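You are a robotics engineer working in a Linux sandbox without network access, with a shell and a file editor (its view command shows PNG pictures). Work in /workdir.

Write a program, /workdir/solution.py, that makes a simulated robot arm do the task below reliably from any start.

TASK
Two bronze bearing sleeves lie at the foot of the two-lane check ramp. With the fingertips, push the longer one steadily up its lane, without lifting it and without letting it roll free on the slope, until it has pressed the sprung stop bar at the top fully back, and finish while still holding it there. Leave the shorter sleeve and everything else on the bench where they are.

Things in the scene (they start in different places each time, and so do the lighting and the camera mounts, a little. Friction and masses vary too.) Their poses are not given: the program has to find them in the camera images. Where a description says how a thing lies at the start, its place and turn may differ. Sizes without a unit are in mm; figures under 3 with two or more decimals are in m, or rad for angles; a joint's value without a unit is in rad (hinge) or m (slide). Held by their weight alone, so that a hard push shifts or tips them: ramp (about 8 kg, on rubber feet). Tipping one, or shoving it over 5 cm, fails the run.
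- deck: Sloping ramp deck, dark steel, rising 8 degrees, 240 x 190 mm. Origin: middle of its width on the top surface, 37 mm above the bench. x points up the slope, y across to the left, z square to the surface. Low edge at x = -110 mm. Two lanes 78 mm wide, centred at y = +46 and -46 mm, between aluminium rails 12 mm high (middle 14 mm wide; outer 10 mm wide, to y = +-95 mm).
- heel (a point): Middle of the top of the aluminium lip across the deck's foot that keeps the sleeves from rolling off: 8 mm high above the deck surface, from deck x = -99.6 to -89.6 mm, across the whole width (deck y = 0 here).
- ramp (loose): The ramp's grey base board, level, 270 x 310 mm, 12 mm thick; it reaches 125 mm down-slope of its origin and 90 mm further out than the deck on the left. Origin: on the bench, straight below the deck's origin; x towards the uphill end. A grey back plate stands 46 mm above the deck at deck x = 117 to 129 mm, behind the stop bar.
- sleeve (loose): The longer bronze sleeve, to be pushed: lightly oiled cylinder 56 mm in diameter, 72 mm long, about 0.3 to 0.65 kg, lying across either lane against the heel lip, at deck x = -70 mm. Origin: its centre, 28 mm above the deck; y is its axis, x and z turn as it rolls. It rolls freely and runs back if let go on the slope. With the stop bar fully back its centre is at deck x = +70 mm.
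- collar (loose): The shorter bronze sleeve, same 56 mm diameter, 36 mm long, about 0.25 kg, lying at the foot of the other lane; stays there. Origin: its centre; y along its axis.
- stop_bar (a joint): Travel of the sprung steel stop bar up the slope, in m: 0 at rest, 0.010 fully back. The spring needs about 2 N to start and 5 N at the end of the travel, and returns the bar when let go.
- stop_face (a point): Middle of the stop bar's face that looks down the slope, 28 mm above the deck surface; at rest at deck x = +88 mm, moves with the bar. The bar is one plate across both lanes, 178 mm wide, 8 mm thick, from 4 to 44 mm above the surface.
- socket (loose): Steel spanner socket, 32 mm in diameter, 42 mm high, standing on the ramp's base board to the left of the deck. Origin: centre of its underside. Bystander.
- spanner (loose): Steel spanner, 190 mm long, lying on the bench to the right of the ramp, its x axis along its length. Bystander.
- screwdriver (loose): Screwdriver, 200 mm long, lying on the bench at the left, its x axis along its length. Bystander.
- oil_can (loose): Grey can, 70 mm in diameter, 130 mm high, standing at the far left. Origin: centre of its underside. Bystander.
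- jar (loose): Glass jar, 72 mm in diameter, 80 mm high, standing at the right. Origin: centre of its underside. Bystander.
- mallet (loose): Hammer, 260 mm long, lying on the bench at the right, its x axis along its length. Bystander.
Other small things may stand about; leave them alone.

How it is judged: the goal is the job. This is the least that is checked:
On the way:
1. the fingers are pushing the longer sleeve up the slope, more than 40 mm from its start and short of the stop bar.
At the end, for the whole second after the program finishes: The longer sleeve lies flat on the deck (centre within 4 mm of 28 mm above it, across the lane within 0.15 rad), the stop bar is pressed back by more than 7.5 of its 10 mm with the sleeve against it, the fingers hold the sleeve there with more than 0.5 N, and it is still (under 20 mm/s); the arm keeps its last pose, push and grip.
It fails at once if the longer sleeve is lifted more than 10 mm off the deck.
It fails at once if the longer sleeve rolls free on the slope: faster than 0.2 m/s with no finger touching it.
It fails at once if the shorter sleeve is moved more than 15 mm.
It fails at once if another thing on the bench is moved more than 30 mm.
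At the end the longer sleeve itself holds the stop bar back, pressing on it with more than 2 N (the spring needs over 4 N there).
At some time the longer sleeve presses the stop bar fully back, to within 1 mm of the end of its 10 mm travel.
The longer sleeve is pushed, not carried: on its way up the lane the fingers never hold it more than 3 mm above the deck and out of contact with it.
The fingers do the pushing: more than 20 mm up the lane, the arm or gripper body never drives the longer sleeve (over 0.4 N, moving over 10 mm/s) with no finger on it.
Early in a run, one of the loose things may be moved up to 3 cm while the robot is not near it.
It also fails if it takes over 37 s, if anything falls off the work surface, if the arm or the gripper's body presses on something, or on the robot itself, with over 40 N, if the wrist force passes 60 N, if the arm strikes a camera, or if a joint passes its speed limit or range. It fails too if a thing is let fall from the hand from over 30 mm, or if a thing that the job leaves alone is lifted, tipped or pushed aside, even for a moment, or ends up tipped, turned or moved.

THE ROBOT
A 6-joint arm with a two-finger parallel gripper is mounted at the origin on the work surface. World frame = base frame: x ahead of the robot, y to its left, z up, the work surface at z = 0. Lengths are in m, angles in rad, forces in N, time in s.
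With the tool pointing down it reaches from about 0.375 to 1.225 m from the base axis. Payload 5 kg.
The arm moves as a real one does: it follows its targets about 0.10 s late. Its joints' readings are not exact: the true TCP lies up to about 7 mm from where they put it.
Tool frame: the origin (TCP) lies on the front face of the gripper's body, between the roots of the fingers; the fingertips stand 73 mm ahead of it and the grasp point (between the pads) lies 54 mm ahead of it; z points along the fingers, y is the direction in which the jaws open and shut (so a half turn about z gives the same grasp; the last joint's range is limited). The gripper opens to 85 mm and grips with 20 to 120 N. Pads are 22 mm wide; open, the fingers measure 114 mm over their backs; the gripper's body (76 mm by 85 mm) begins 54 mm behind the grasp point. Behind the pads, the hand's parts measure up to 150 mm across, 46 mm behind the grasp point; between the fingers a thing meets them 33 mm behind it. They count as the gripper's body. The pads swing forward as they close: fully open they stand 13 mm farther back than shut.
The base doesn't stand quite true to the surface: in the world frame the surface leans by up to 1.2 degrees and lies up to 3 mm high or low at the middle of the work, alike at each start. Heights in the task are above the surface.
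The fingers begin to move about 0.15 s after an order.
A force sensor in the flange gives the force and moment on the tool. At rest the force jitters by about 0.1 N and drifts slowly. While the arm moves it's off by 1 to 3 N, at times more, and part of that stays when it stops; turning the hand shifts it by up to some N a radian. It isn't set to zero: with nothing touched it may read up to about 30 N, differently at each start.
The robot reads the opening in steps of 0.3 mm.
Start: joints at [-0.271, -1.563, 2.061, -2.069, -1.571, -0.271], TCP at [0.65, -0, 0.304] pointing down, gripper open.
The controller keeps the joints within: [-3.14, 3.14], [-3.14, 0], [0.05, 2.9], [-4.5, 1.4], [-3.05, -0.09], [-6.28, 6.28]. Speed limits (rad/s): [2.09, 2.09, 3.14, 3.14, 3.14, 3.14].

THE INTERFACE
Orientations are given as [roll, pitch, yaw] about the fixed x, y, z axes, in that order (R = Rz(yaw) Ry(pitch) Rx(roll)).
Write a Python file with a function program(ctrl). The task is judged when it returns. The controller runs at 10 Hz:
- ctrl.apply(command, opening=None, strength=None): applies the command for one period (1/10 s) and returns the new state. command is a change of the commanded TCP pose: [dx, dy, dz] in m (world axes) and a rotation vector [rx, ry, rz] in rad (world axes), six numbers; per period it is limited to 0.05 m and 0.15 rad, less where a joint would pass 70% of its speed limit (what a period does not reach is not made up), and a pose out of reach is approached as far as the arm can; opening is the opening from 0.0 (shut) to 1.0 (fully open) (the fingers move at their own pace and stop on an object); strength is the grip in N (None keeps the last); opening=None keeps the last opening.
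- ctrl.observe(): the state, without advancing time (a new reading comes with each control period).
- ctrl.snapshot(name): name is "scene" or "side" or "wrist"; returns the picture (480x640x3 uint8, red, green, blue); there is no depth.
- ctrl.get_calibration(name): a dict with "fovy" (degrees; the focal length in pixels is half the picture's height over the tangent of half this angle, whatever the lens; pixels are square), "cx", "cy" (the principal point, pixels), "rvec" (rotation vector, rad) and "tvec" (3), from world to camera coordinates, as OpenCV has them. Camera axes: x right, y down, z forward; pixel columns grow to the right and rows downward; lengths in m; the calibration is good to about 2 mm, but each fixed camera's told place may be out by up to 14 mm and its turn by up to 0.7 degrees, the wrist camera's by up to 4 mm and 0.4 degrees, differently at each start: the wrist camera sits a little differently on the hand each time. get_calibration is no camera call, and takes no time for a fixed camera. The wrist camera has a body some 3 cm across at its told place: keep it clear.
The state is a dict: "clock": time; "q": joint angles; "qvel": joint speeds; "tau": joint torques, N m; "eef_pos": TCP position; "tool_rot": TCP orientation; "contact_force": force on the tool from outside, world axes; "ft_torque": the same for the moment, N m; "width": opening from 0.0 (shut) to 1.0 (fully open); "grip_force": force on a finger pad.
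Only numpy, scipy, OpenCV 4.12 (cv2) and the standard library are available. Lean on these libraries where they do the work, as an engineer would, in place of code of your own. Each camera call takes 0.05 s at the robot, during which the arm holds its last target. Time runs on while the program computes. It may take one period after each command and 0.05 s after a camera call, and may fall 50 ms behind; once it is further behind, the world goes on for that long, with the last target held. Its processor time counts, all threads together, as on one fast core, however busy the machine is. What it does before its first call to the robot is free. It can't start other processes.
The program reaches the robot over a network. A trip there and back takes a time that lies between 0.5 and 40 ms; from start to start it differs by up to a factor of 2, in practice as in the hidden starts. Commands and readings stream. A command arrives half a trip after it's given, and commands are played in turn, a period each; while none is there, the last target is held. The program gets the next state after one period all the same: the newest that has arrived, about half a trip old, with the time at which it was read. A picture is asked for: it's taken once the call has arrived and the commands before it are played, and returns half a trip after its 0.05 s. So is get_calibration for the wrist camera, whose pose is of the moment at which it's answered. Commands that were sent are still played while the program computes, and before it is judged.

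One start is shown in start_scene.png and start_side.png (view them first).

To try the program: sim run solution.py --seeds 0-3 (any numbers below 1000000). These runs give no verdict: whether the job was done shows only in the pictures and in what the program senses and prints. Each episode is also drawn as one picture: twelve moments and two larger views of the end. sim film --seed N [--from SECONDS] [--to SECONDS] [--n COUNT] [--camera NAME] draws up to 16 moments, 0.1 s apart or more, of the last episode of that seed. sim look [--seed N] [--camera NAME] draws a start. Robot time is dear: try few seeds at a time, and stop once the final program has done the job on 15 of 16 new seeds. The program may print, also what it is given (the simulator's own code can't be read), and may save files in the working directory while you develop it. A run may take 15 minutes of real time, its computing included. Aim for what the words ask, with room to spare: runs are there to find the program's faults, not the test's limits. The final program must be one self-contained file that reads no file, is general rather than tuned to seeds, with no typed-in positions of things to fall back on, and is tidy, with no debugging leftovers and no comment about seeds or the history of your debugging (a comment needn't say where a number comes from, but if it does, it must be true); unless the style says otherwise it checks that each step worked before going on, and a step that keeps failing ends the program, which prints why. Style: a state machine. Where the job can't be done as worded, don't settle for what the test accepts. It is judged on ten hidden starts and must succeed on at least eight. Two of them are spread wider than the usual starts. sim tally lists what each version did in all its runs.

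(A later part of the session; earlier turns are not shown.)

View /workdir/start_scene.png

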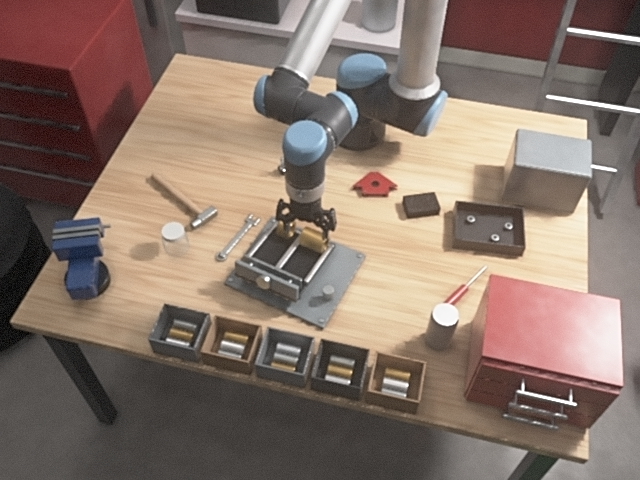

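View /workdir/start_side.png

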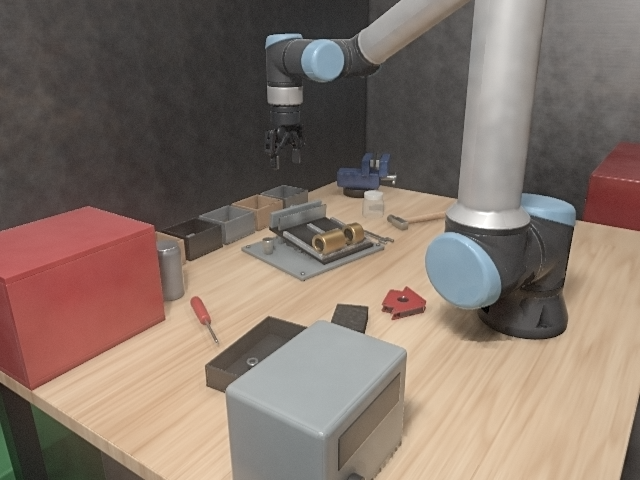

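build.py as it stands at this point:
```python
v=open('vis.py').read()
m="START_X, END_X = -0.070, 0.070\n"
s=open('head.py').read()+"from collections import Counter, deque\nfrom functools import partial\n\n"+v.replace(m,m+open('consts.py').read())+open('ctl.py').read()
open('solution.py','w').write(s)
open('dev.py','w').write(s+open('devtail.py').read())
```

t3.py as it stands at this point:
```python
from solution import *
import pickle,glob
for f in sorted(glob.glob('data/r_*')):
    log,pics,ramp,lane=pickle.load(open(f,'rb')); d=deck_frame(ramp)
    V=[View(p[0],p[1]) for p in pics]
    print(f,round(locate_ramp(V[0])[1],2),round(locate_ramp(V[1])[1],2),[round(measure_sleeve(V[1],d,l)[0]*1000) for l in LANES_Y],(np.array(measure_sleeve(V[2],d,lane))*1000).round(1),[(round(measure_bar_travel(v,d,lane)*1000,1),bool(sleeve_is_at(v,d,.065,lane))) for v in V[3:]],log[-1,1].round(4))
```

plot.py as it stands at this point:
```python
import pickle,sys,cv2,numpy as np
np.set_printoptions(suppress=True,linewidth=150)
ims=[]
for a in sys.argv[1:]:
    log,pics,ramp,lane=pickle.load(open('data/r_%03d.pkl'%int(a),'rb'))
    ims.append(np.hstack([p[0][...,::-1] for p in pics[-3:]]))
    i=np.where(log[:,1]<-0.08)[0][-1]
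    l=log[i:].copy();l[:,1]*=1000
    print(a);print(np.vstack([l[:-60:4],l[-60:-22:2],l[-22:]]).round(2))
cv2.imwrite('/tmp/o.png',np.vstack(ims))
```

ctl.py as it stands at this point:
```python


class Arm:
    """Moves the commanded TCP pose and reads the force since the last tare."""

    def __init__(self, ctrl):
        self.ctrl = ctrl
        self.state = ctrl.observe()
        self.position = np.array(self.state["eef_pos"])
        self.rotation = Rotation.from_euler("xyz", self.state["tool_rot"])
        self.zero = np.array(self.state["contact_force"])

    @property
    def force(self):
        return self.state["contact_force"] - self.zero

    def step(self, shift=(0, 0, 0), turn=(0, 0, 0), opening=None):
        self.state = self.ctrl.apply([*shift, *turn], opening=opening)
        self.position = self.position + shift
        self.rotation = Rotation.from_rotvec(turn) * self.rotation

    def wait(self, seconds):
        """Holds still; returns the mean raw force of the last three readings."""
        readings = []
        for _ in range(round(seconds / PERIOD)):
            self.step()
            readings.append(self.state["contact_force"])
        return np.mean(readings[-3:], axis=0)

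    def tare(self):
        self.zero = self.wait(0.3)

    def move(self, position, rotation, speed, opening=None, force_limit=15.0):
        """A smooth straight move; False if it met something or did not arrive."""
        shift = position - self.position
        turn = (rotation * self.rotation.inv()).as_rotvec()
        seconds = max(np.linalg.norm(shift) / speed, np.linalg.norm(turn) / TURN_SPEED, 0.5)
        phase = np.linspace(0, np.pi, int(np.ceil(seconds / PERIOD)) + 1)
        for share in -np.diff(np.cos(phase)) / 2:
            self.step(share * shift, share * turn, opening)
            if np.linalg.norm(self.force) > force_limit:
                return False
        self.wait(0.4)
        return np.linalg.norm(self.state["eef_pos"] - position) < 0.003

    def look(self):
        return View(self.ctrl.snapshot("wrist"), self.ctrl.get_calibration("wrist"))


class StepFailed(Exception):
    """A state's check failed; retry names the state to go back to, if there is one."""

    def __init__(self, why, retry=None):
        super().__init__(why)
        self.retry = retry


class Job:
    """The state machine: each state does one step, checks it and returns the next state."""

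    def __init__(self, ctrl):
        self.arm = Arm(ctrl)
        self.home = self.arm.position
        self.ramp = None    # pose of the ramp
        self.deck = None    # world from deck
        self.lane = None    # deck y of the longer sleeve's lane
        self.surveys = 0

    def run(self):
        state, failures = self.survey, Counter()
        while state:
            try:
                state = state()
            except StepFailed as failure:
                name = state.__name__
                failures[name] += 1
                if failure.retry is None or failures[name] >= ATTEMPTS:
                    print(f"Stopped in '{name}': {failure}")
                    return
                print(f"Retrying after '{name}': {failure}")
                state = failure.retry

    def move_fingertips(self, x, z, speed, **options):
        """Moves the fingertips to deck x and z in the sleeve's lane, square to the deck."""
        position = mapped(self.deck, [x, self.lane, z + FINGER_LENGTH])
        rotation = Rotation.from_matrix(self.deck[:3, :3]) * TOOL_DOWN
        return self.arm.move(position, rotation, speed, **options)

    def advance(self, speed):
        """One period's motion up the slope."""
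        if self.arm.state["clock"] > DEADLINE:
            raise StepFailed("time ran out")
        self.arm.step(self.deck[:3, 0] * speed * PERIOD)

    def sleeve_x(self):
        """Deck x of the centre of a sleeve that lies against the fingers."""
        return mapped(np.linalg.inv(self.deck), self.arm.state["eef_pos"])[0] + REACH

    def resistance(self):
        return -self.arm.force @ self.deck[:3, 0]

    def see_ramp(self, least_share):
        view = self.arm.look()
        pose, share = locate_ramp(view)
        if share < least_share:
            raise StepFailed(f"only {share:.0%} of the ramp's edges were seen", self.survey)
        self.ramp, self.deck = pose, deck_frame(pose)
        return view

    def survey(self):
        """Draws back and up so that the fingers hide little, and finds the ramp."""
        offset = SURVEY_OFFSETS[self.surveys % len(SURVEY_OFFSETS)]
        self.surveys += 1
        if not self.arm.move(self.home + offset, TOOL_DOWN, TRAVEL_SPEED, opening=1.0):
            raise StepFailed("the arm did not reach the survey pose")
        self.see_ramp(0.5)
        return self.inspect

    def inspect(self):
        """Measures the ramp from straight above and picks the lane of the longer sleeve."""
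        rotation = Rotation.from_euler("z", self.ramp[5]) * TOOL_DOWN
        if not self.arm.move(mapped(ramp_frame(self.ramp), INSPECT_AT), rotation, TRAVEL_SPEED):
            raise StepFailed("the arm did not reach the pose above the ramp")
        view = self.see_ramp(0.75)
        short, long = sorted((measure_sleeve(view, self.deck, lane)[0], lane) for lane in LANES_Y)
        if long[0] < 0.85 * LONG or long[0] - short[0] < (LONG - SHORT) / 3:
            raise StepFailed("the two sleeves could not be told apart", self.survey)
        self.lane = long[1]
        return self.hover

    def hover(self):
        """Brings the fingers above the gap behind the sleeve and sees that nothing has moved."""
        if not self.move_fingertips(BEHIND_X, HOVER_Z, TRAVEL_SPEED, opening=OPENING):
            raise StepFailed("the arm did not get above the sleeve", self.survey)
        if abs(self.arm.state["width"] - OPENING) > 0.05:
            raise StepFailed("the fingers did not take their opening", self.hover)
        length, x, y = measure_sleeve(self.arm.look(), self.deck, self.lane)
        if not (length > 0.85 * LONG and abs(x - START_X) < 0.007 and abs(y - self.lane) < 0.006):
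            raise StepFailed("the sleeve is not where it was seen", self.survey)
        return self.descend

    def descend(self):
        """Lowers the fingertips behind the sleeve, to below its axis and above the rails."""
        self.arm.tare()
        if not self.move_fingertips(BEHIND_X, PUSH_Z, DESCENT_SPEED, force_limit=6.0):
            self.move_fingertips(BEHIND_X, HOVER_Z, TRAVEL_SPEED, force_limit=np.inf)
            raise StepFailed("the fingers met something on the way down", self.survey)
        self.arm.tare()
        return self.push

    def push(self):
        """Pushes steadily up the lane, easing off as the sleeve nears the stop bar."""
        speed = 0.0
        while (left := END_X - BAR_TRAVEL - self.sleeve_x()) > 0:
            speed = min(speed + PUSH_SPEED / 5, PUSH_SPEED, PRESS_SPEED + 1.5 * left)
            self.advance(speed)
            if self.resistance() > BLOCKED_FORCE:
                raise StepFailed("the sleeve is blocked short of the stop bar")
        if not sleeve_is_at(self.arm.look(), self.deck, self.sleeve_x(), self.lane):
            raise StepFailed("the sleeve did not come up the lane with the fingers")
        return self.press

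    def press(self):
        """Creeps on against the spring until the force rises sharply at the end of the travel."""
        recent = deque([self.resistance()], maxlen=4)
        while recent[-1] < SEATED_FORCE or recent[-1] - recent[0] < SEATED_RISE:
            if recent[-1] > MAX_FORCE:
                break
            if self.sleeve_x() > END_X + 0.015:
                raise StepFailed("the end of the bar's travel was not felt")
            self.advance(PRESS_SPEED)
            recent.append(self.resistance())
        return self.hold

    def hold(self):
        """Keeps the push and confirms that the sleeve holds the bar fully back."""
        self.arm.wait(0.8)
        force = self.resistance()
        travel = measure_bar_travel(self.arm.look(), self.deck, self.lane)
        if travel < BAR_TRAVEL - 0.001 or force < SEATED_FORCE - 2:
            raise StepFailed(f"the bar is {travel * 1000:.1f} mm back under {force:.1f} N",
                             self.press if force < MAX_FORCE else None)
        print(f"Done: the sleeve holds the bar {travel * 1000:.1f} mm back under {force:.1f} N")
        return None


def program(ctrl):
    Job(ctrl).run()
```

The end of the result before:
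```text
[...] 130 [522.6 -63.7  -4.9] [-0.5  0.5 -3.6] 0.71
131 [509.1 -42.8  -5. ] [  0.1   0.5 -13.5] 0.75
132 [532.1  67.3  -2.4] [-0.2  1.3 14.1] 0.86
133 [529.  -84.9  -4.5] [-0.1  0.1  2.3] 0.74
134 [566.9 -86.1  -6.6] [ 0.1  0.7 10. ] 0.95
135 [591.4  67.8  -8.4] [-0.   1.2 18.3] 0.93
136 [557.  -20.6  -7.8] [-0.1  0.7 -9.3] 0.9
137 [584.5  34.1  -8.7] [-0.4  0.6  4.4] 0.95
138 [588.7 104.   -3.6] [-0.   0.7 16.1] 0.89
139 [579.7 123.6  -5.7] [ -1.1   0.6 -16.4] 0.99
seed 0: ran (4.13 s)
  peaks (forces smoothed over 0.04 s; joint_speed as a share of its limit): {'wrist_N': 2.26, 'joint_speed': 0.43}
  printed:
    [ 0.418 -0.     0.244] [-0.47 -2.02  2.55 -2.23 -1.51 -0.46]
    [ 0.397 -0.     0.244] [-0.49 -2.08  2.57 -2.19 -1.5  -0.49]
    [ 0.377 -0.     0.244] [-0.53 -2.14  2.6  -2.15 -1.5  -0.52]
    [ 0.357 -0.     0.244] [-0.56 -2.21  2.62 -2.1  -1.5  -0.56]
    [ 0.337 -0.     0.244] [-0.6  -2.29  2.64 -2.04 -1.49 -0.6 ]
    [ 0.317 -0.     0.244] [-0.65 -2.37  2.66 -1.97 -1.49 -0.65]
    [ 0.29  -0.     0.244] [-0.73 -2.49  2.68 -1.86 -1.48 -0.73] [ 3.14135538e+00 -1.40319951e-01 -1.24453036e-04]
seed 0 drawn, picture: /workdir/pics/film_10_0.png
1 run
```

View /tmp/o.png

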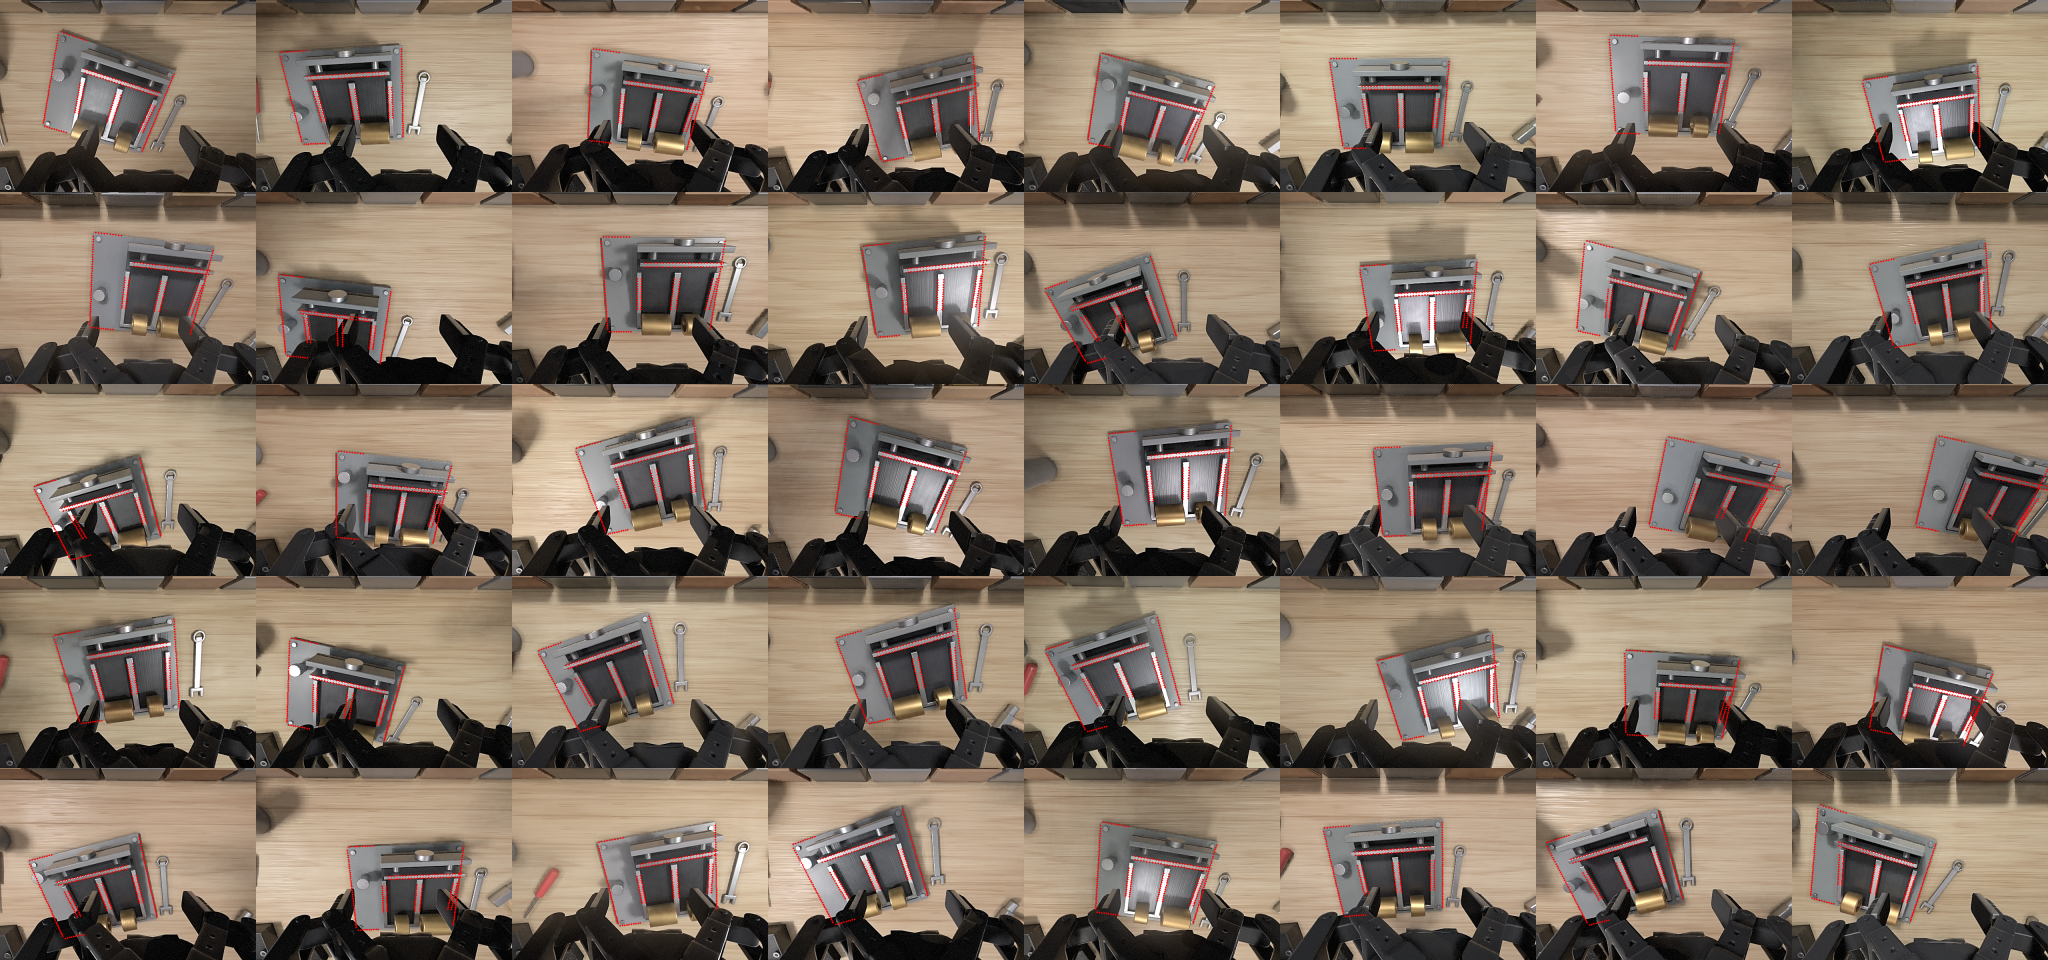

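```bash
cd /workdir; sed -i 's/travel < BAR_TRAVEL - 0.001 or/travel < BAR_TRAVEL - 0.002 or/; s/see_ramp(0.75)/see_ramp(0.65)/' ctl.py; python3 build.py; sim run dev.py --seeds 109,113,123,129,133; python3 t3.py; python3 plot.py 3 4 5 6 7 >/tmp/log.txt; python3 -c "
import cv2;i=cv2.imread('/tmp/o.png');cv2.imwrite('/tmp/o.png',cv2.resize(i,None,fx=.7,fy=.7,interpolation=cv2.INTER_AREA))"
```

View /tmp/o.png

```text
seed 109: ran (19.86 s, 0.77 s of it while the program computed)
  peaks (forces smoothed over 0.04 s; joint_speed as a share of its limit): {'wrist_N': 14.32, 'joint_speed': 0.18}
  printed:
    Done: the sleeve holds the bar 9.8 mm back under 13.1 N
    ramp [ 0.4884  0.1252 -0.0059 -0.0103  0.0127 -0.1202] lane 0.046 end x 0.06805486535533048 F 13.133041357316323
seed 113: ran (19.2 s, 0.69 s of it while the program computed)
  peaks (forces smoothed over 0.04 s; joint_speed as a share of its limit): {'wrist_N': 19.02, 'joint_speed': 0.18}
  printed:
    Done: the sleeve holds the bar 9.6 mm back under 17.2 N
    ramp [ 0.5472 -0.0566 -0.0067 -0.0081  0.0167  0.0672] lane -0.046 end x 0.06739835718874795 F 17.183133566944893
seed 123: ran (20.87 s, 0.75 s of it while the program computed)
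  peaks (forces smoothed over 0.04 s; joint_speed as a share of its limit): {'wrist_N': 15.12, 'joint_speed': 0.18}
  printed:
    Done: the sleeve holds the bar 9.4 mm back under 14.5 N
    ramp [ 0.5558 -0.1851 -0.0035 -0.0067  0.0163 -0.2106] lane -0.046 end x 0.07068969884026807 F 14.48248573988355
seed 129: ran (21.47 s, 0.77 s of it while the program computed)
  peaks (forces smoothed over 0.04 s; joint_speed as a share of its limit): {'wrist_N': 18.46, 'joint_speed': 0.22}
  printed:
    Done: the sleeve holds the bar 9.4 mm back under 16.8 N
    ramp [ 0.557  -0.1227 -0.008   0.0018  0.0216  0.2522] lane -0.046 end x 0.07361183767012633 F 16.80787350708155
seed 133: ran (18.82 s, 0.43 s of it while the program computed)
  peaks (forces smoothed over 0.04 s; joint_speed as a share of its limit): {'wrist_N': 14.61, 'joint_speed': 0.18}
  printed:
    Done: the sleeve holds the bar 9.4 mm back under 14.0 N
    ramp [ 0.5307 -0.0846 -0.0047 -0.003   0.0119  0.0431] lane -0.046 end x 0.06693405120419757 F 13.972303523842898
seed 109 drawn, picture: /workdir/pics/film_15_109.png
seed 113 drawn, picture: /workdir/pics/film_15_113.png
seed 123 drawn, picture: /workdir/pics/film_15_123.png
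seed 129 drawn, picture: /workdir/pics/film_15_129.png
seed 133 drawn, picture: /workdir/pics/film_15_133.png
5 run
data/r_000.pkl 1.0 0.99 [39, 78] [ 73.  -70.5 -47.2] [(np.float64(11.2), True)] 0.0728
data/r_001.pkl 0.99 0.97 [40, 74] [ 72.  -71.  -45.2] [(np.float64(10.0), True)] 0.0724
data/r_002.pkl 1.0 0.99 [44, 76] [ 72.5 -71.  -45.5] [(np.float64(9.2), True)] 0.0736
data/r_003.pkl 0.98 0.98 [74, 41] [ 72.  -72.5  44.3] [(np.float64(2.2), True), (np.float64(9.8), True), (np.float64(9.8), True)] 0.0681
data/r_004.pkl 0.99 0.99 [40, 73] [ 73.  -70.  -44.2] [(np.float64(2.4), True), (np.float64(9.6), True), (np.float64(9.6), True)] 0.0674
data/r_005.pkl 0.84 0.98 [45, 74] [ 72.  -71.  -44.2] [(np.float64(-0.8), True), (np.float64(9.4), True), (np.float64(9.4), True)] 0.0707
data/r_006.pkl 0.98 0.97 [42, 76] [ 73.  -69.  -46.7] [(np.float64(-1.0), True), (np.float64(9.4), True), (np.float64(9.4), True)] 0.0736
data/r_007.pkl 0.97 0.99 [43, 75] [ 73.  -71.  -45.7] [(np.float64(3.0), True), (np.float64(9.4), True), (np.float64(9.4), True)] 0.0669
```

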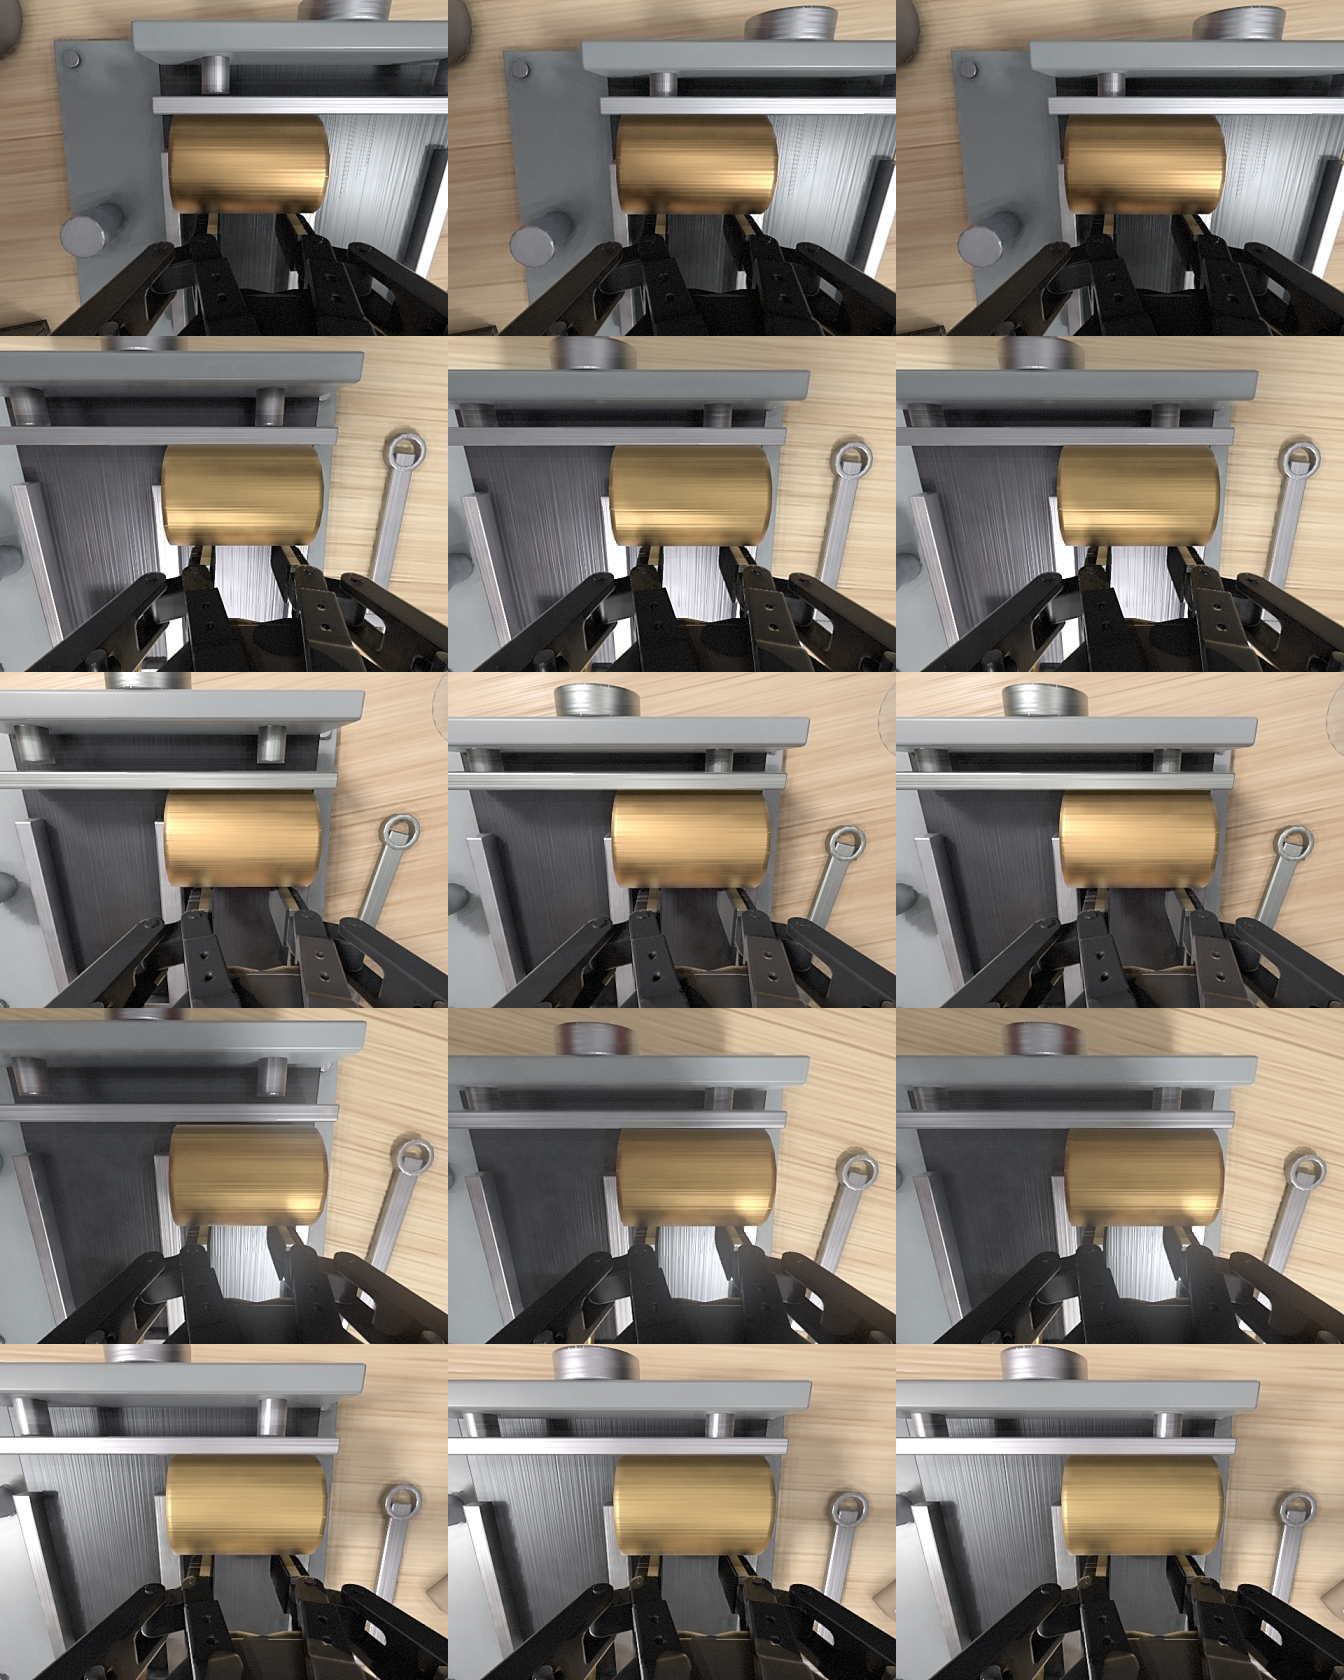

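```bash
cd /workdir; cat > t5.py <<'E'
import pickle,glob,numpy as np
for f in sorted(glob.glob('data/r_*'))[3:]:
    log=pickle.load(open(f,'rb'))[0]; l=log[np.where(log[:,1]<-0.08)[0][-1]:]
    m=(l[:,1]>-0.06)&(l[:,1]<0.05); base=np.median(-l[m,2]); i=np.where((l[:,1]>.05)&(-l[:,2]>base+2))[0][0]
    print(f,'push F %.1f max %.1f lat %.1f; bar met %.1f end %.1f span %.1f'%(base,(-l[m,2]).max(),abs(l[m,3]).max(),l[i,1]*1e3,l[-1,1]*1e3,(l[-1,1]-l[i,1])*1e3),(-l[-16:-5,2]).round(1))
E
python3 t5.py
cat solution.py > fault.py; cat >> fault.py <<'E'

def program(ctrl):
    job=Job(ctrl); ins=job.inspect
    def inspect():
        n=ins(); job.deck=job.deck@transform(Rotation.identity(),[0.02,0,0]); job.inspect=ins; return n
    job.inspect=inspect; job.run()
E
sim run fault.py --seeds 7; cat solution.py; awk 'length>100' solution.py
```

```text
data/r_003.pkl push F 1.6 max 2.1 lat 0.6; bar met 57.4 end 68.1 span 10.6 [ 7.6  8.2  8.1  8.3  8.4  8.8  9.7 11.4 12.9 13.3 13.3]
data/r_004.pkl push F 2.2 max 2.6 lat 0.8; bar met 57.3 end 67.4 span 10.1 [ 9.5  9.7  9.5  9.9 10.  10.1 12.  14.5 16.6 17.1 17.1]
data/r_005.pkl push F 2.0 max 2.6 lat 0.8; bar met 60.0 end 70.7 span 10.7 [ 8.6  8.4  8.4  8.6  8.7  8.5 10.1 12.3 14.  14.4 14.6]
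data/r_006.pkl push F 2.3 max 2.8 lat 0.6; bar met 63.1 end 73.6 span 10.5 [ 9.7  9.7  9.9  9.9 10.1 10.5 10.4 14.1 16.2 16.8 16.7]
data/r_007.pkl push F 1.6 max 2.0 lat 0.8; bar met 57.3 end 66.9 span 9.6 [ 8.2  7.7  8.   8.2  8.6  8.5  8.6 11.2 13.  14.  13.5]
seed 7: ran (26.52 s, 1.09 s of it while the program computed)
  peaks (forces smoothed over 0.04 s; joint_speed as a share of its limit): {'wrist_N': 13.34, 'joint_speed': 0.18}
  printed:
    Retrying after 'hover': the sleeve is not where it was seen
    Done: the sleeve holds the bar 8.4 mm back under 12.7 N
seed 7 drawn, picture: /workdir/pics/film_16_7.png
1 run
"""Pushes the longer bronze sleeve up its lane of the check ramp and holds it on the stop bar.

The wrist camera finds the ramp from its edges and tells the sleeves apart. The fingers, a
little apart so that the sleeve stays square, come down behind it and push along the deck. The
wrist force tells when the stop bar is fully back, and a last picture confirms it.
"""
from collections import Counter, deque
from functools import partial

import cv2
import numpy as np
from scipy.ndimage import map_coordinates
from scipy.optimize import least_squares
from scipy.spatial.transform import Rotation

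# Ramp geometry, in the deck's frame unless said otherwise (m, rad).
SLOPE = np.radians(8.0)
DECK_HEIGHT = 0.037
BOARD_X, BOARD_Y, BOARD_TOP = (-0.125, 0.145), (-0.125, 0.185), 0.012  # ramp frame
RAILS_Y = ((-0.095, -0.085), (-0.007, 0.007), (0.085, 0.095))
RAIL_TOP = 0.012
RAIL_CLEAR_X = (-0.035, 0.050)  # the stretch of rail that neither sleeves nor bar hide
LANES_Y = (0.046, -0.046)
LANE_WIDTH = 0.078
BAR_X, BAR_HALF_WIDTH, BAR_TOP, BAR_TRAVEL = (0.088, 0.096), 0.089, 0.044, 0.010
PLATE_X, PLATE_TOP = (0.117, 0.129), 0.046
RADIUS, LONG, SHORT = 0.028, 0.072, 0.036
BRONZE_WARMTH = 0.08  # least by which bronze is warmer than grey metal in a picture
START_X, END_X = -0.070, 0.070

# Hand and motion.
PERIOD = 0.1
TOOL_DOWN = Rotation.from_euler("x", np.pi)
OPENING = 0.42          # the pads touch the sleeve about halfway from its middle to its ends
FINGER_LENGTH = 0.073   # TCP to fingertips
REACH = 0.011 + RADIUS  # fingers' middle to the centre of the sleeve they push
BEHIND_X = START_X - REACH - 0.013
HOVER_Z, PUSH_Z = 0.080, 0.021  # fingertips above the deck
SURVEY_OFFSETS = np.array([[-0.08, 0, 0.08], [-0.04, 0, 0.16], [-0.13, 0, 0.14]])  # from the start
INSPECT_AT = (-0.04, -0.01, 0.30)  # TCP in the ramp's frame
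TRAVEL_SPEED, TURN_SPEED, DESCENT_SPEED = 0.15, 0.5, 0.04
PUSH_SPEED, PRESS_SPEED = 0.025, 0.003
SEATED_FORCE = 11.0     # more than the first touch of the spring gives
SEATED_RISE = 2.5       # within three periods: far more than the spring's rate gives
BLOCKED_FORCE, MAX_FORCE = 15.0, 24.0
ATTEMPTS, DEADLINE = 3, 35.0


def transform(rotation, position):
    T = np.eye(4)
    T[:3, :3], T[:3, 3] = rotation.as_matrix(), position
    return T


def mapped(T, points):
    return np.asarray(points) @ T[:3, :3].T + T[:3, 3]


RAMP_FROM_DECK = transform(Rotation.from_euler("y", -SLOPE), [0, 0, DECK_HEIGHT])


def ramp_frame(pose):
    """World from ramp, for a pose [x, y, z, roll, pitch, yaw]."""
    return transform(Rotation.from_euler("xyz", pose[3:]), pose[:3])


def deck_frame(pose):
    return ramp_frame(pose) @ RAMP_FROM_DECK


class View:
    """A calibrated picture, as brightness and warmth (red over blue) maps."""

    def __init__(self, image, calibration):
        focal = image.shape[0] / 2 / np.tan(np.radians(calibration["fovy"]) / 2)
        K = np.array([[focal, 0, calibration["cx"]], [0, focal, calibration["cy"]], [0, 0, 1]])
        camera = transform(Rotation.from_rotvec(calibration["rvec"]), calibration["tvec"])
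        self.P = K @ camera[:3]
        self.eye = np.linalg.inv(camera)[:3, 3]
        rgb = cv2.GaussianBlur(image.astype(np.float32), (0, 0), 0.8)
        total = rgb.sum(axis=2) + 30
        self.light = total / 765
        self.warmth = (rgb[..., 0] - rgb[..., 2]) / total

    def project(self, points):
        h = points @ self.P[:, :3].T + self.P[:, 3]
        return h[..., :2] / h[..., 2:]

    def sample(self, layer, pixels):
        return map_coordinates(layer, [pixels[..., 1], pixels[..., 0]], order=1, cval=np.nan)

    def at(self, layer, frame, x, y, z):
        """The layer at points of a frame, given as coordinate arrays that broadcast together."""
        points = np.stack(np.broadcast_arrays(x, y, z), axis=-1)
        return np.nan_to_num(self.sample(layer, self.project(mapped(frame, points))))

    def plan(self, layer, frame, height, cell, size):
        """The layer seen from straight above on a level plane, centred on frame."""
        half = cell * (size - 1) / 2
        grid = np.array([[cell, 0, -half], [0, cell, -half], [0, 0, height], [0, 0, 1]])
        return cv2.warpPerspective(layer, self.P @ frame @ grid, (size, size),
                                   flags=cv2.INTER_LINEAR | cv2.WARP_INVERSE_MAP,
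                                   borderValue=float(layer.mean()))


def search_ramp(view):
    """Rough ramp pose: matches the grey board and the bright rails."""
    cell, size, half = 0.004, 256, 52
    x, y = np.meshgrid(*[np.arange(-half, half + 1) * cell] * 2)
    board = (x > BOARD_X[0]) & (x < BOARD_X[1]) & (y > BOARD_Y[0]) & (y < BOARD_Y[1])
    board = cv2.GaussianBlur(1 - board.astype(np.float32), (0, 0), 1.5)
    rails = sum((y > low) & (y < high) for low, high in RAILS_Y).astype(np.float32)
    rails = cv2.GaussianBlur(rails, (0, 0), 0.8)
    mx, my = half - 13, half - 26
    rails = rails[my:-my, mx:-mx]

    axis = view.P[2, :3]
    centre = view.eye - axis * view.eye[2] / axis[2]
    light = cv2.GaussianBlur(view.light, (0, 0), 1.5)
    best = (-1.0, None)
    for yaw in np.radians(np.arange(-90, 91, 3)):
        frame = ramp_frame([*centre, 0, 0, yaw])
        warm = view.plan(view.warmth, frame, BOARD_TOP, cell, size)
        bright = view.plan(light, frame, DECK_HEIGHT + RAIL_TOP, cell, size)[my:-my, mx:-mx]
        score = (cv2.matchTemplate(warm, board, cv2.TM_CCOEFF_NORMED)
                 + cv2.matchTemplate(bright, rails, cv2.TM_CCOEFF_NORMED)) / 2
        _, peak, _, corner = cv2.minMaxLoc(score)
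        if peak > best[0]:
            offset = (np.array(corner) + half - (size - 1) / 2) * cell
            best = (peak, np.array([*mapped(frame, [*offset, 0]), 0, 0, yaw]))
    return best[1]


def edge_model():
    """Points on the ramp's edges (ramp frame): place, direction, outward normal, on the board?"""
    rows = []

    def add(frame, start, end, outward, on_board=False):
        span = np.subtract(end, start)
        length = np.linalg.norm(span)
        along, outward = frame[:3, :3] @ span / length, frame[:3, :3] @ outward
        for point in mapped(frame, np.linspace(start, end, int(length / 0.006))):
            rows.append([*point, *along, *outward, on_board])

    for rail in RAILS_Y:
        for y, side in zip(rail, (-1, 1)):
            add(RAMP_FROM_DECK, *[[x, y, RAIL_TOP] for x in RAIL_CLEAR_X], [0, side, 0])
    for x, side in zip(BAR_X, (-1, 1)):
        add(RAMP_FROM_DECK, [x, -0.08, BAR_TOP], [x, 0.08, BAR_TOP], [side, 0, 0])
    for x, side in zip(BOARD_X, (-1, 1)):
        add(np.eye(4), [x, 0.115, BOARD_TOP], [x, 0.180, BOARD_TOP], [side, 0, 0], True)
    for y, side in zip(BOARD_Y, (-1, 1)):
        add(np.eye(4), [-0.115, y, BOARD_TOP], [0.135, y, BOARD_TOP], [0, side, 0], True)
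    rows = np.array(rows)
    return rows[:, :3], rows[:, 3:6], rows[:, 6:9], rows[:, 9] > 0


EDGE_POINTS, EDGE_ALONG, EDGE_OUTWARD, EDGE_ON_BOARD = edge_model()


def unit(vectors):
    return vectors / np.linalg.norm(vectors, axis=-1, keepdims=True)


def find_edges(view, pose, reach):
    """Looks up to reach pixels across each model edge: indices, edge pixels, picture normals."""
    frame = ramp_frame(pose)
    pixels = view.project(mapped(frame, EDGE_POINTS))
    along = unit(view.project(mapped(frame, EDGE_POINTS + 0.001 * EDGE_ALONG)) - pixels)
    across = view.project(mapped(frame, EDGE_POINTS + 0.001 * EDGE_OUTWARD)) - pixels
    across = unit(across - along * np.sum(across * along, axis=1, keepdims=True))
    steps = np.arange(-reach, reach + 0.1, 0.25)
    grid = (pixels[:, None, None] + steps[:, None, None] * across[:, None, None]
            + np.array([-2, 0, 2])[:, None] * along[:, None, None])
    # Outwards, the board gives way to warmer wood, and rails and bar to darker metal.
    profile = np.where(EDGE_ON_BOARD[:, None], view.sample(view.warmth, grid).mean(axis=2),
                       -view.sample(view.light, grid).mean(axis=2))
    rise = np.nan_to_num(np.gradient(profile, steps, axis=1))
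    peak = rise.argmax(axis=1)
    found = np.flatnonzero((rise.max(axis=1) > 0.01) & (peak > 0) & (peak < len(steps) - 1))
    return found, (pixels + steps[peak, None] * across)[found], across[found]


def fit_edges(view, pose):
    """Refines a ramp pose on its edges; also returns the share of edge points that agree."""
    def misses(p):
        seen = view.project(mapped(ramp_frame(p), EDGE_POINTS[found]))
        return np.sum((seen - pixels) * normals, axis=1)

    def residuals(p):
        return np.concatenate([misses(p), p[2:5] / [0.02, 0.01, 0.01]])  # the bench is near level

    for reach in (10, 6, 3, 3):
        found, pixels, normals = find_edges(view, pose, reach)
        pose = least_squares(residuals, pose, loss="soft_l1", f_scale=0.5, x_scale=0.01,
                             max_nfev=12).x
    return pose, np.sum(np.abs(misses(pose)) < 1.5) / len(EDGE_POINTS)


def locate_ramp(view):
    """Ramp pose and share of agreeing edges. The search is least sure along the lanes."""
    rough = search_ramp(view)
    uphill = np.array([np.cos(rough[5]), np.sin(rough[5]), 0, 0, 0, 0])
    fits = [fit_edges(view, rough + shift * uphill) for shift in (-0.016, -0.008, 0.0, 0.008)]
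    return max(fits, key=lambda fit: fit[1])


def measure_sleeve(view, deck, lane):
    """The bronze at the foot of a lane: its length, and its centre's deck x and y."""
    warmth = partial(view.at, view.warmth, deck)

    # The uphill flank of a sleeve is seen against the grey deck, not against the wood.
    y = lane + np.arange(-LANE_WIDTH / 2 - 0.004, LANE_WIDTH / 2 + 0.004, 0.0005)
    turn = np.radians(np.arange(30, 61, 5))[:, None]
    flank = warmth(START_X + RADIUS * np.sin(turn), y, RADIUS * (1 + np.cos(turn))).mean(axis=0)
    grey = np.median(warmth(-0.01, y, 0.0))
    if flank.max() - grey < BRONZE_WARMTH:
        return 0.0, np.nan, np.nan
    level = (np.percentile(flank, 80) + grey) / 2
    bronze = y[flank > level]

    # The ray that grazes the uphill side passes one radius from the axis.
    x = START_X + np.arange(0.0, 0.07, 0.0005)
    ahead = np.median(warmth(x[:, None], bronze, RADIUS), axis=1)
    outline = x[np.sum(ahead > level) - 1]
    eye = mapped(np.linalg.inv(deck), view.eye)
    slant = np.arctan2(outline - eye[0], eye[2] - RADIUS)
    return len(bronze) * 0.0005, outline - RADIUS / np.cos(slant), bronze.mean()


def sleeve_is_at(view, deck, x, lane):
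    """Whether bronze shows where a sleeve near the stop bar would be, judged against the plate."""
    y = lane + np.linspace(-0.03, 0.03, 31)
    top = view.at(view.warmth, deck, x + np.linspace(-0.02, 0.02, 21)[:, None], y, 1.8 * RADIUS)
    plate = view.at(view.warmth, deck, np.mean(PLATE_X), y, PLATE_TOP)
    return np.median(top) - np.median(plate) > BRONZE_WARMTH


def measure_bar_travel(view, deck, lane):
    """The stop bar's travel, from the edges of its top and those of the back plate's top."""
    step = 0.0002
    x = np.arange(0.075, 0.140, step)
    y = lane / 2 + np.linspace(-0.04, 0.04, 41)
    light, warmth = (view.at(layer, deck, x[:, None], y, (BAR_TOP + PLATE_TOP) / 2)
                     for layer in (view.light, view.warmth))
    change = np.hypot(np.gradient(light, axis=0), 2 * np.gradient(warmth, axis=0))
    edge = np.sqrt(np.median(change, axis=1))
    offset, travel = np.meshgrid(np.arange(-0.007, 0.007, step),
                                 np.arange(-0.002, BAR_TRAVEL + 0.002, step))
    places = [offset + travel + a for a in BAR_X] + [offset + a for a in PLATE_X]
    return travel.flat[np.interp(places, x, edge).sum(axis=0).argmax()]


class Arm:
    """Moves the commanded TCP pose and reads the force since the last tare."""

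    def __init__(self, ctrl):
        self.ctrl = ctrl
        self.state = ctrl.observe()
        self.position = np.array(self.state["eef_pos"])
        self.rotation = Rotation.from_euler("xyz", self.state["tool_rot"])
        self.zero = np.array(self.state["contact_force"])

    @property
    def force(self):
        return self.state["contact_force"] - self.zero

    def step(self, shift=(0, 0, 0), turn=(0, 0, 0), opening=None):
        self.state = self.ctrl.apply([*shift, *turn], opening=opening)
        self.position = self.position + shift
        self.rotation = Rotation.from_rotvec(turn) * self.rotation

    def wait(self, seconds):
        """Holds still; returns the mean raw force of the last three readings."""
        readings = []
        for _ in range(round(seconds / PERIOD)):
            self.step()
            readings.append(self.state["contact_force"])
        return np.mean(readings[-3:], axis=0)

    def tare(self):
        self.zero = self.wait(0.3)

    def move(self, position, rotation, speed, opening=None, force_limit=15.0):
        """A smooth straight move; False if it met something or did not arrive."""
        shift = position - self.position
        turn = (rotation * self.rotation.inv()).as_rotvec()
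        seconds = max(np.linalg.norm(shift) / speed, np.linalg.norm(turn) / TURN_SPEED, 0.5)
        phase = np.linspace(0, np.pi, int(np.ceil(seconds / PERIOD)) + 1)
        for share in -np.diff(np.cos(phase)) / 2:
            self.step(share * shift, share * turn, opening)
            if np.linalg.norm(self.force) > force_limit:
                return False
        self.wait(0.4)
        return np.linalg.norm(self.state["eef_pos"] - position) < 0.003

    def look(self):
        return View(self.ctrl.snapshot("wrist"), self.ctrl.get_calibration("wrist"))


class StepFailed(Exception):
    """A state's check failed; retry names the state to go back to, if there is one."""

    def __init__(self, why, retry=None):
        super().__init__(why)
        self.retry = retry


class Job:
    """The state machine: each state does one step, checks it and returns the next state."""

    def __init__(self, ctrl):
        self.arm = Arm(ctrl)
        self.home = self.arm.position
        self.ramp = None    # pose of the ramp
        self.deck = None    # world from deck
        self.lane = None    # deck y of the longer sleeve's lane
        self.surveys = 0

    def run(self):
        state, failures = self.survey, Counter()
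        while state:
            try:
                state = state()
            except StepFailed as failure:
                name = state.__name__
                failures[name] += 1
                if failure.retry is None or failures[name] >= ATTEMPTS:
                    print(f"Stopped in '{name}': {failure}")
                    return
                print(f"Retrying after '{name}': {failure}")
                state = failure.retry

    def move_fingertips(self, x, z, speed, **options):
        """Moves the fingertips to deck x and z in the sleeve's lane, square to the deck."""
        position = mapped(self.deck, [x, self.lane, z + FINGER_LENGTH])
        rotation = Rotation.from_matrix(self.deck[:3, :3]) * TOOL_DOWN
        return self.arm.move(position, rotation, speed, **options)

    def advance(self, speed):
        """One period's motion up the slope."""
        if self.arm.state["clock"] > DEADLINE:
            raise StepFailed("time ran out")
        self.arm.step(self.deck[:3, 0] * speed * PERIOD)

    def sleeve_x(self):
        """Deck x of the centre of a sleeve that lies against the fingers."""
        return mapped(np.linalg.inv(self.deck), self.arm.state["eef_pos"])[0] + REACH

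    def resistance(self):
        return -self.arm.force @ self.deck[:3, 0]

    def see_ramp(self, least_share):
        view = self.arm.look()
        pose, share = locate_ramp(view)
        if share < least_share:
            raise StepFailed(f"only {share:.0%} of the ramp's edges were seen", self.survey)
        self.ramp, self.deck = pose, deck_frame(pose)
        return view

    def survey(self):
        """Draws back and up so that the fingers hide little, and finds the ramp."""
        offset = SURVEY_OFFSETS[self.surveys % len(SURVEY_OFFSETS)]
        self.surveys += 1
        if not self.arm.move(self.home + offset, TOOL_DOWN, TRAVEL_SPEED, opening=1.0):
            raise StepFailed("the arm did not reach the survey pose")
        self.see_ramp(0.5)
        return self.inspect

    def inspect(self):
        """Measures the ramp from straight above and picks the lane of the longer sleeve."""
        rotation = Rotation.from_euler("z", self.ramp[5]) * TOOL_DOWN
        if not self.arm.move(mapped(ramp_frame(self.ramp), INSPECT_AT), rotation, TRAVEL_SPEED):
            raise StepFailed("the arm did not reach the pose above the ramp")
        view = self.see_ramp(0.65)
        short, long = sorted((measure_sleeve(view, self.deck, lane)[0], lane) for lane in LANES_Y)
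        if long[0] < 0.85 * LONG or long[0] - short[0] < (LONG - SHORT) / 3:
            raise StepFailed("the two sleeves could not be told apart", self.survey)
        self.lane = long[1]
        return self.hover

    def hover(self):
        """Brings the fingers above the gap behind the sleeve and sees that nothing has moved."""
        if not self.move_fingertips(BEHIND_X, HOVER_Z, TRAVEL_SPEED, opening=OPENING):
            raise StepFailed("the arm did not get above the sleeve", self.survey)
        if abs(self.arm.state["width"] - OPENING) > 0.05:
            raise StepFailed("the fingers did not take their opening", self.hover)
        length, x, y = measure_sleeve(self.arm.look(), self.deck, self.lane)
        if not (length > 0.85 * LONG and abs(x - START_X) < 0.007 and abs(y - self.lane) < 0.006):
            raise StepFailed("the sleeve is not where it was seen", self.survey)
        return self.descend

    def descend(self):
        """Lowers the fingertips behind the sleeve, to below its axis and above the rails."""
        self.arm.tare()
        if not self.move_fingertips(BEHIND_X, PUSH_Z, DESCENT_SPEED, force_limit=6.0):
            self.move_fingertips(BEHIND_X, HOVER_Z, TRAVEL_SPEED, force_limit=np.inf)
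            raise StepFailed("the fingers met something on the way down", self.survey)
        self.arm.tare()
        return self.push

    def push(self):
        """Pushes steadily up the lane, easing off as the sleeve nears the stop bar."""
        speed = 0.0
        while (left := END_X - BAR_TRAVEL - self.sleeve_x()) > 0:
            speed = min(speed + PUSH_SPEED / 5, PUSH_SPEED, PRESS_SPEED + 1.5 * left)
            self.advance(speed)
            if self.resistance() > BLOCKED_FORCE:
                raise StepFailed("the sleeve is blocked short of the stop bar")
        if not sleeve_is_at(self.arm.look(), self.deck, self.sleeve_x(), self.lane):
            raise StepFailed("the sleeve did not come up the lane with the fingers")
        return self.press

    def press(self):
        """Creeps on against the spring until the force rises sharply at the end of the travel."""
        recent = deque([self.resistance()], maxlen=4)
        while recent[-1] < SEATED_FORCE or recent[-1] - recent[0] < SEATED_RISE:
            if recent[-1] > MAX_FORCE:
                break
            if self.sleeve_x() > END_X + 0.015:
                raise StepFailed("the end of the bar's travel was not felt")
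            self.advance(PRESS_SPEED)
            recent.append(self.resistance())
        return self.hold

    def hold(self):
        """Keeps the push and confirms that the sleeve holds the bar fully back."""
        self.arm.wait(0.8)
        force = self.resistance()
        travel = measure_bar_travel(self.arm.look(), self.deck, self.lane)
        if travel < BAR_TRAVEL - 0.002 or force < SEATED_FORCE - 2:
            raise StepFailed(f"the bar is {travel * 1000:.1f} mm back under {force:.1f} N",
                             self.press if force < MAX_FORCE else None)
        print(f"Done: the sleeve holds the bar {travel * 1000:.1f} mm back under {force:.1f} N")
        return None


def program(ctrl):
    Job(ctrl).run()
```

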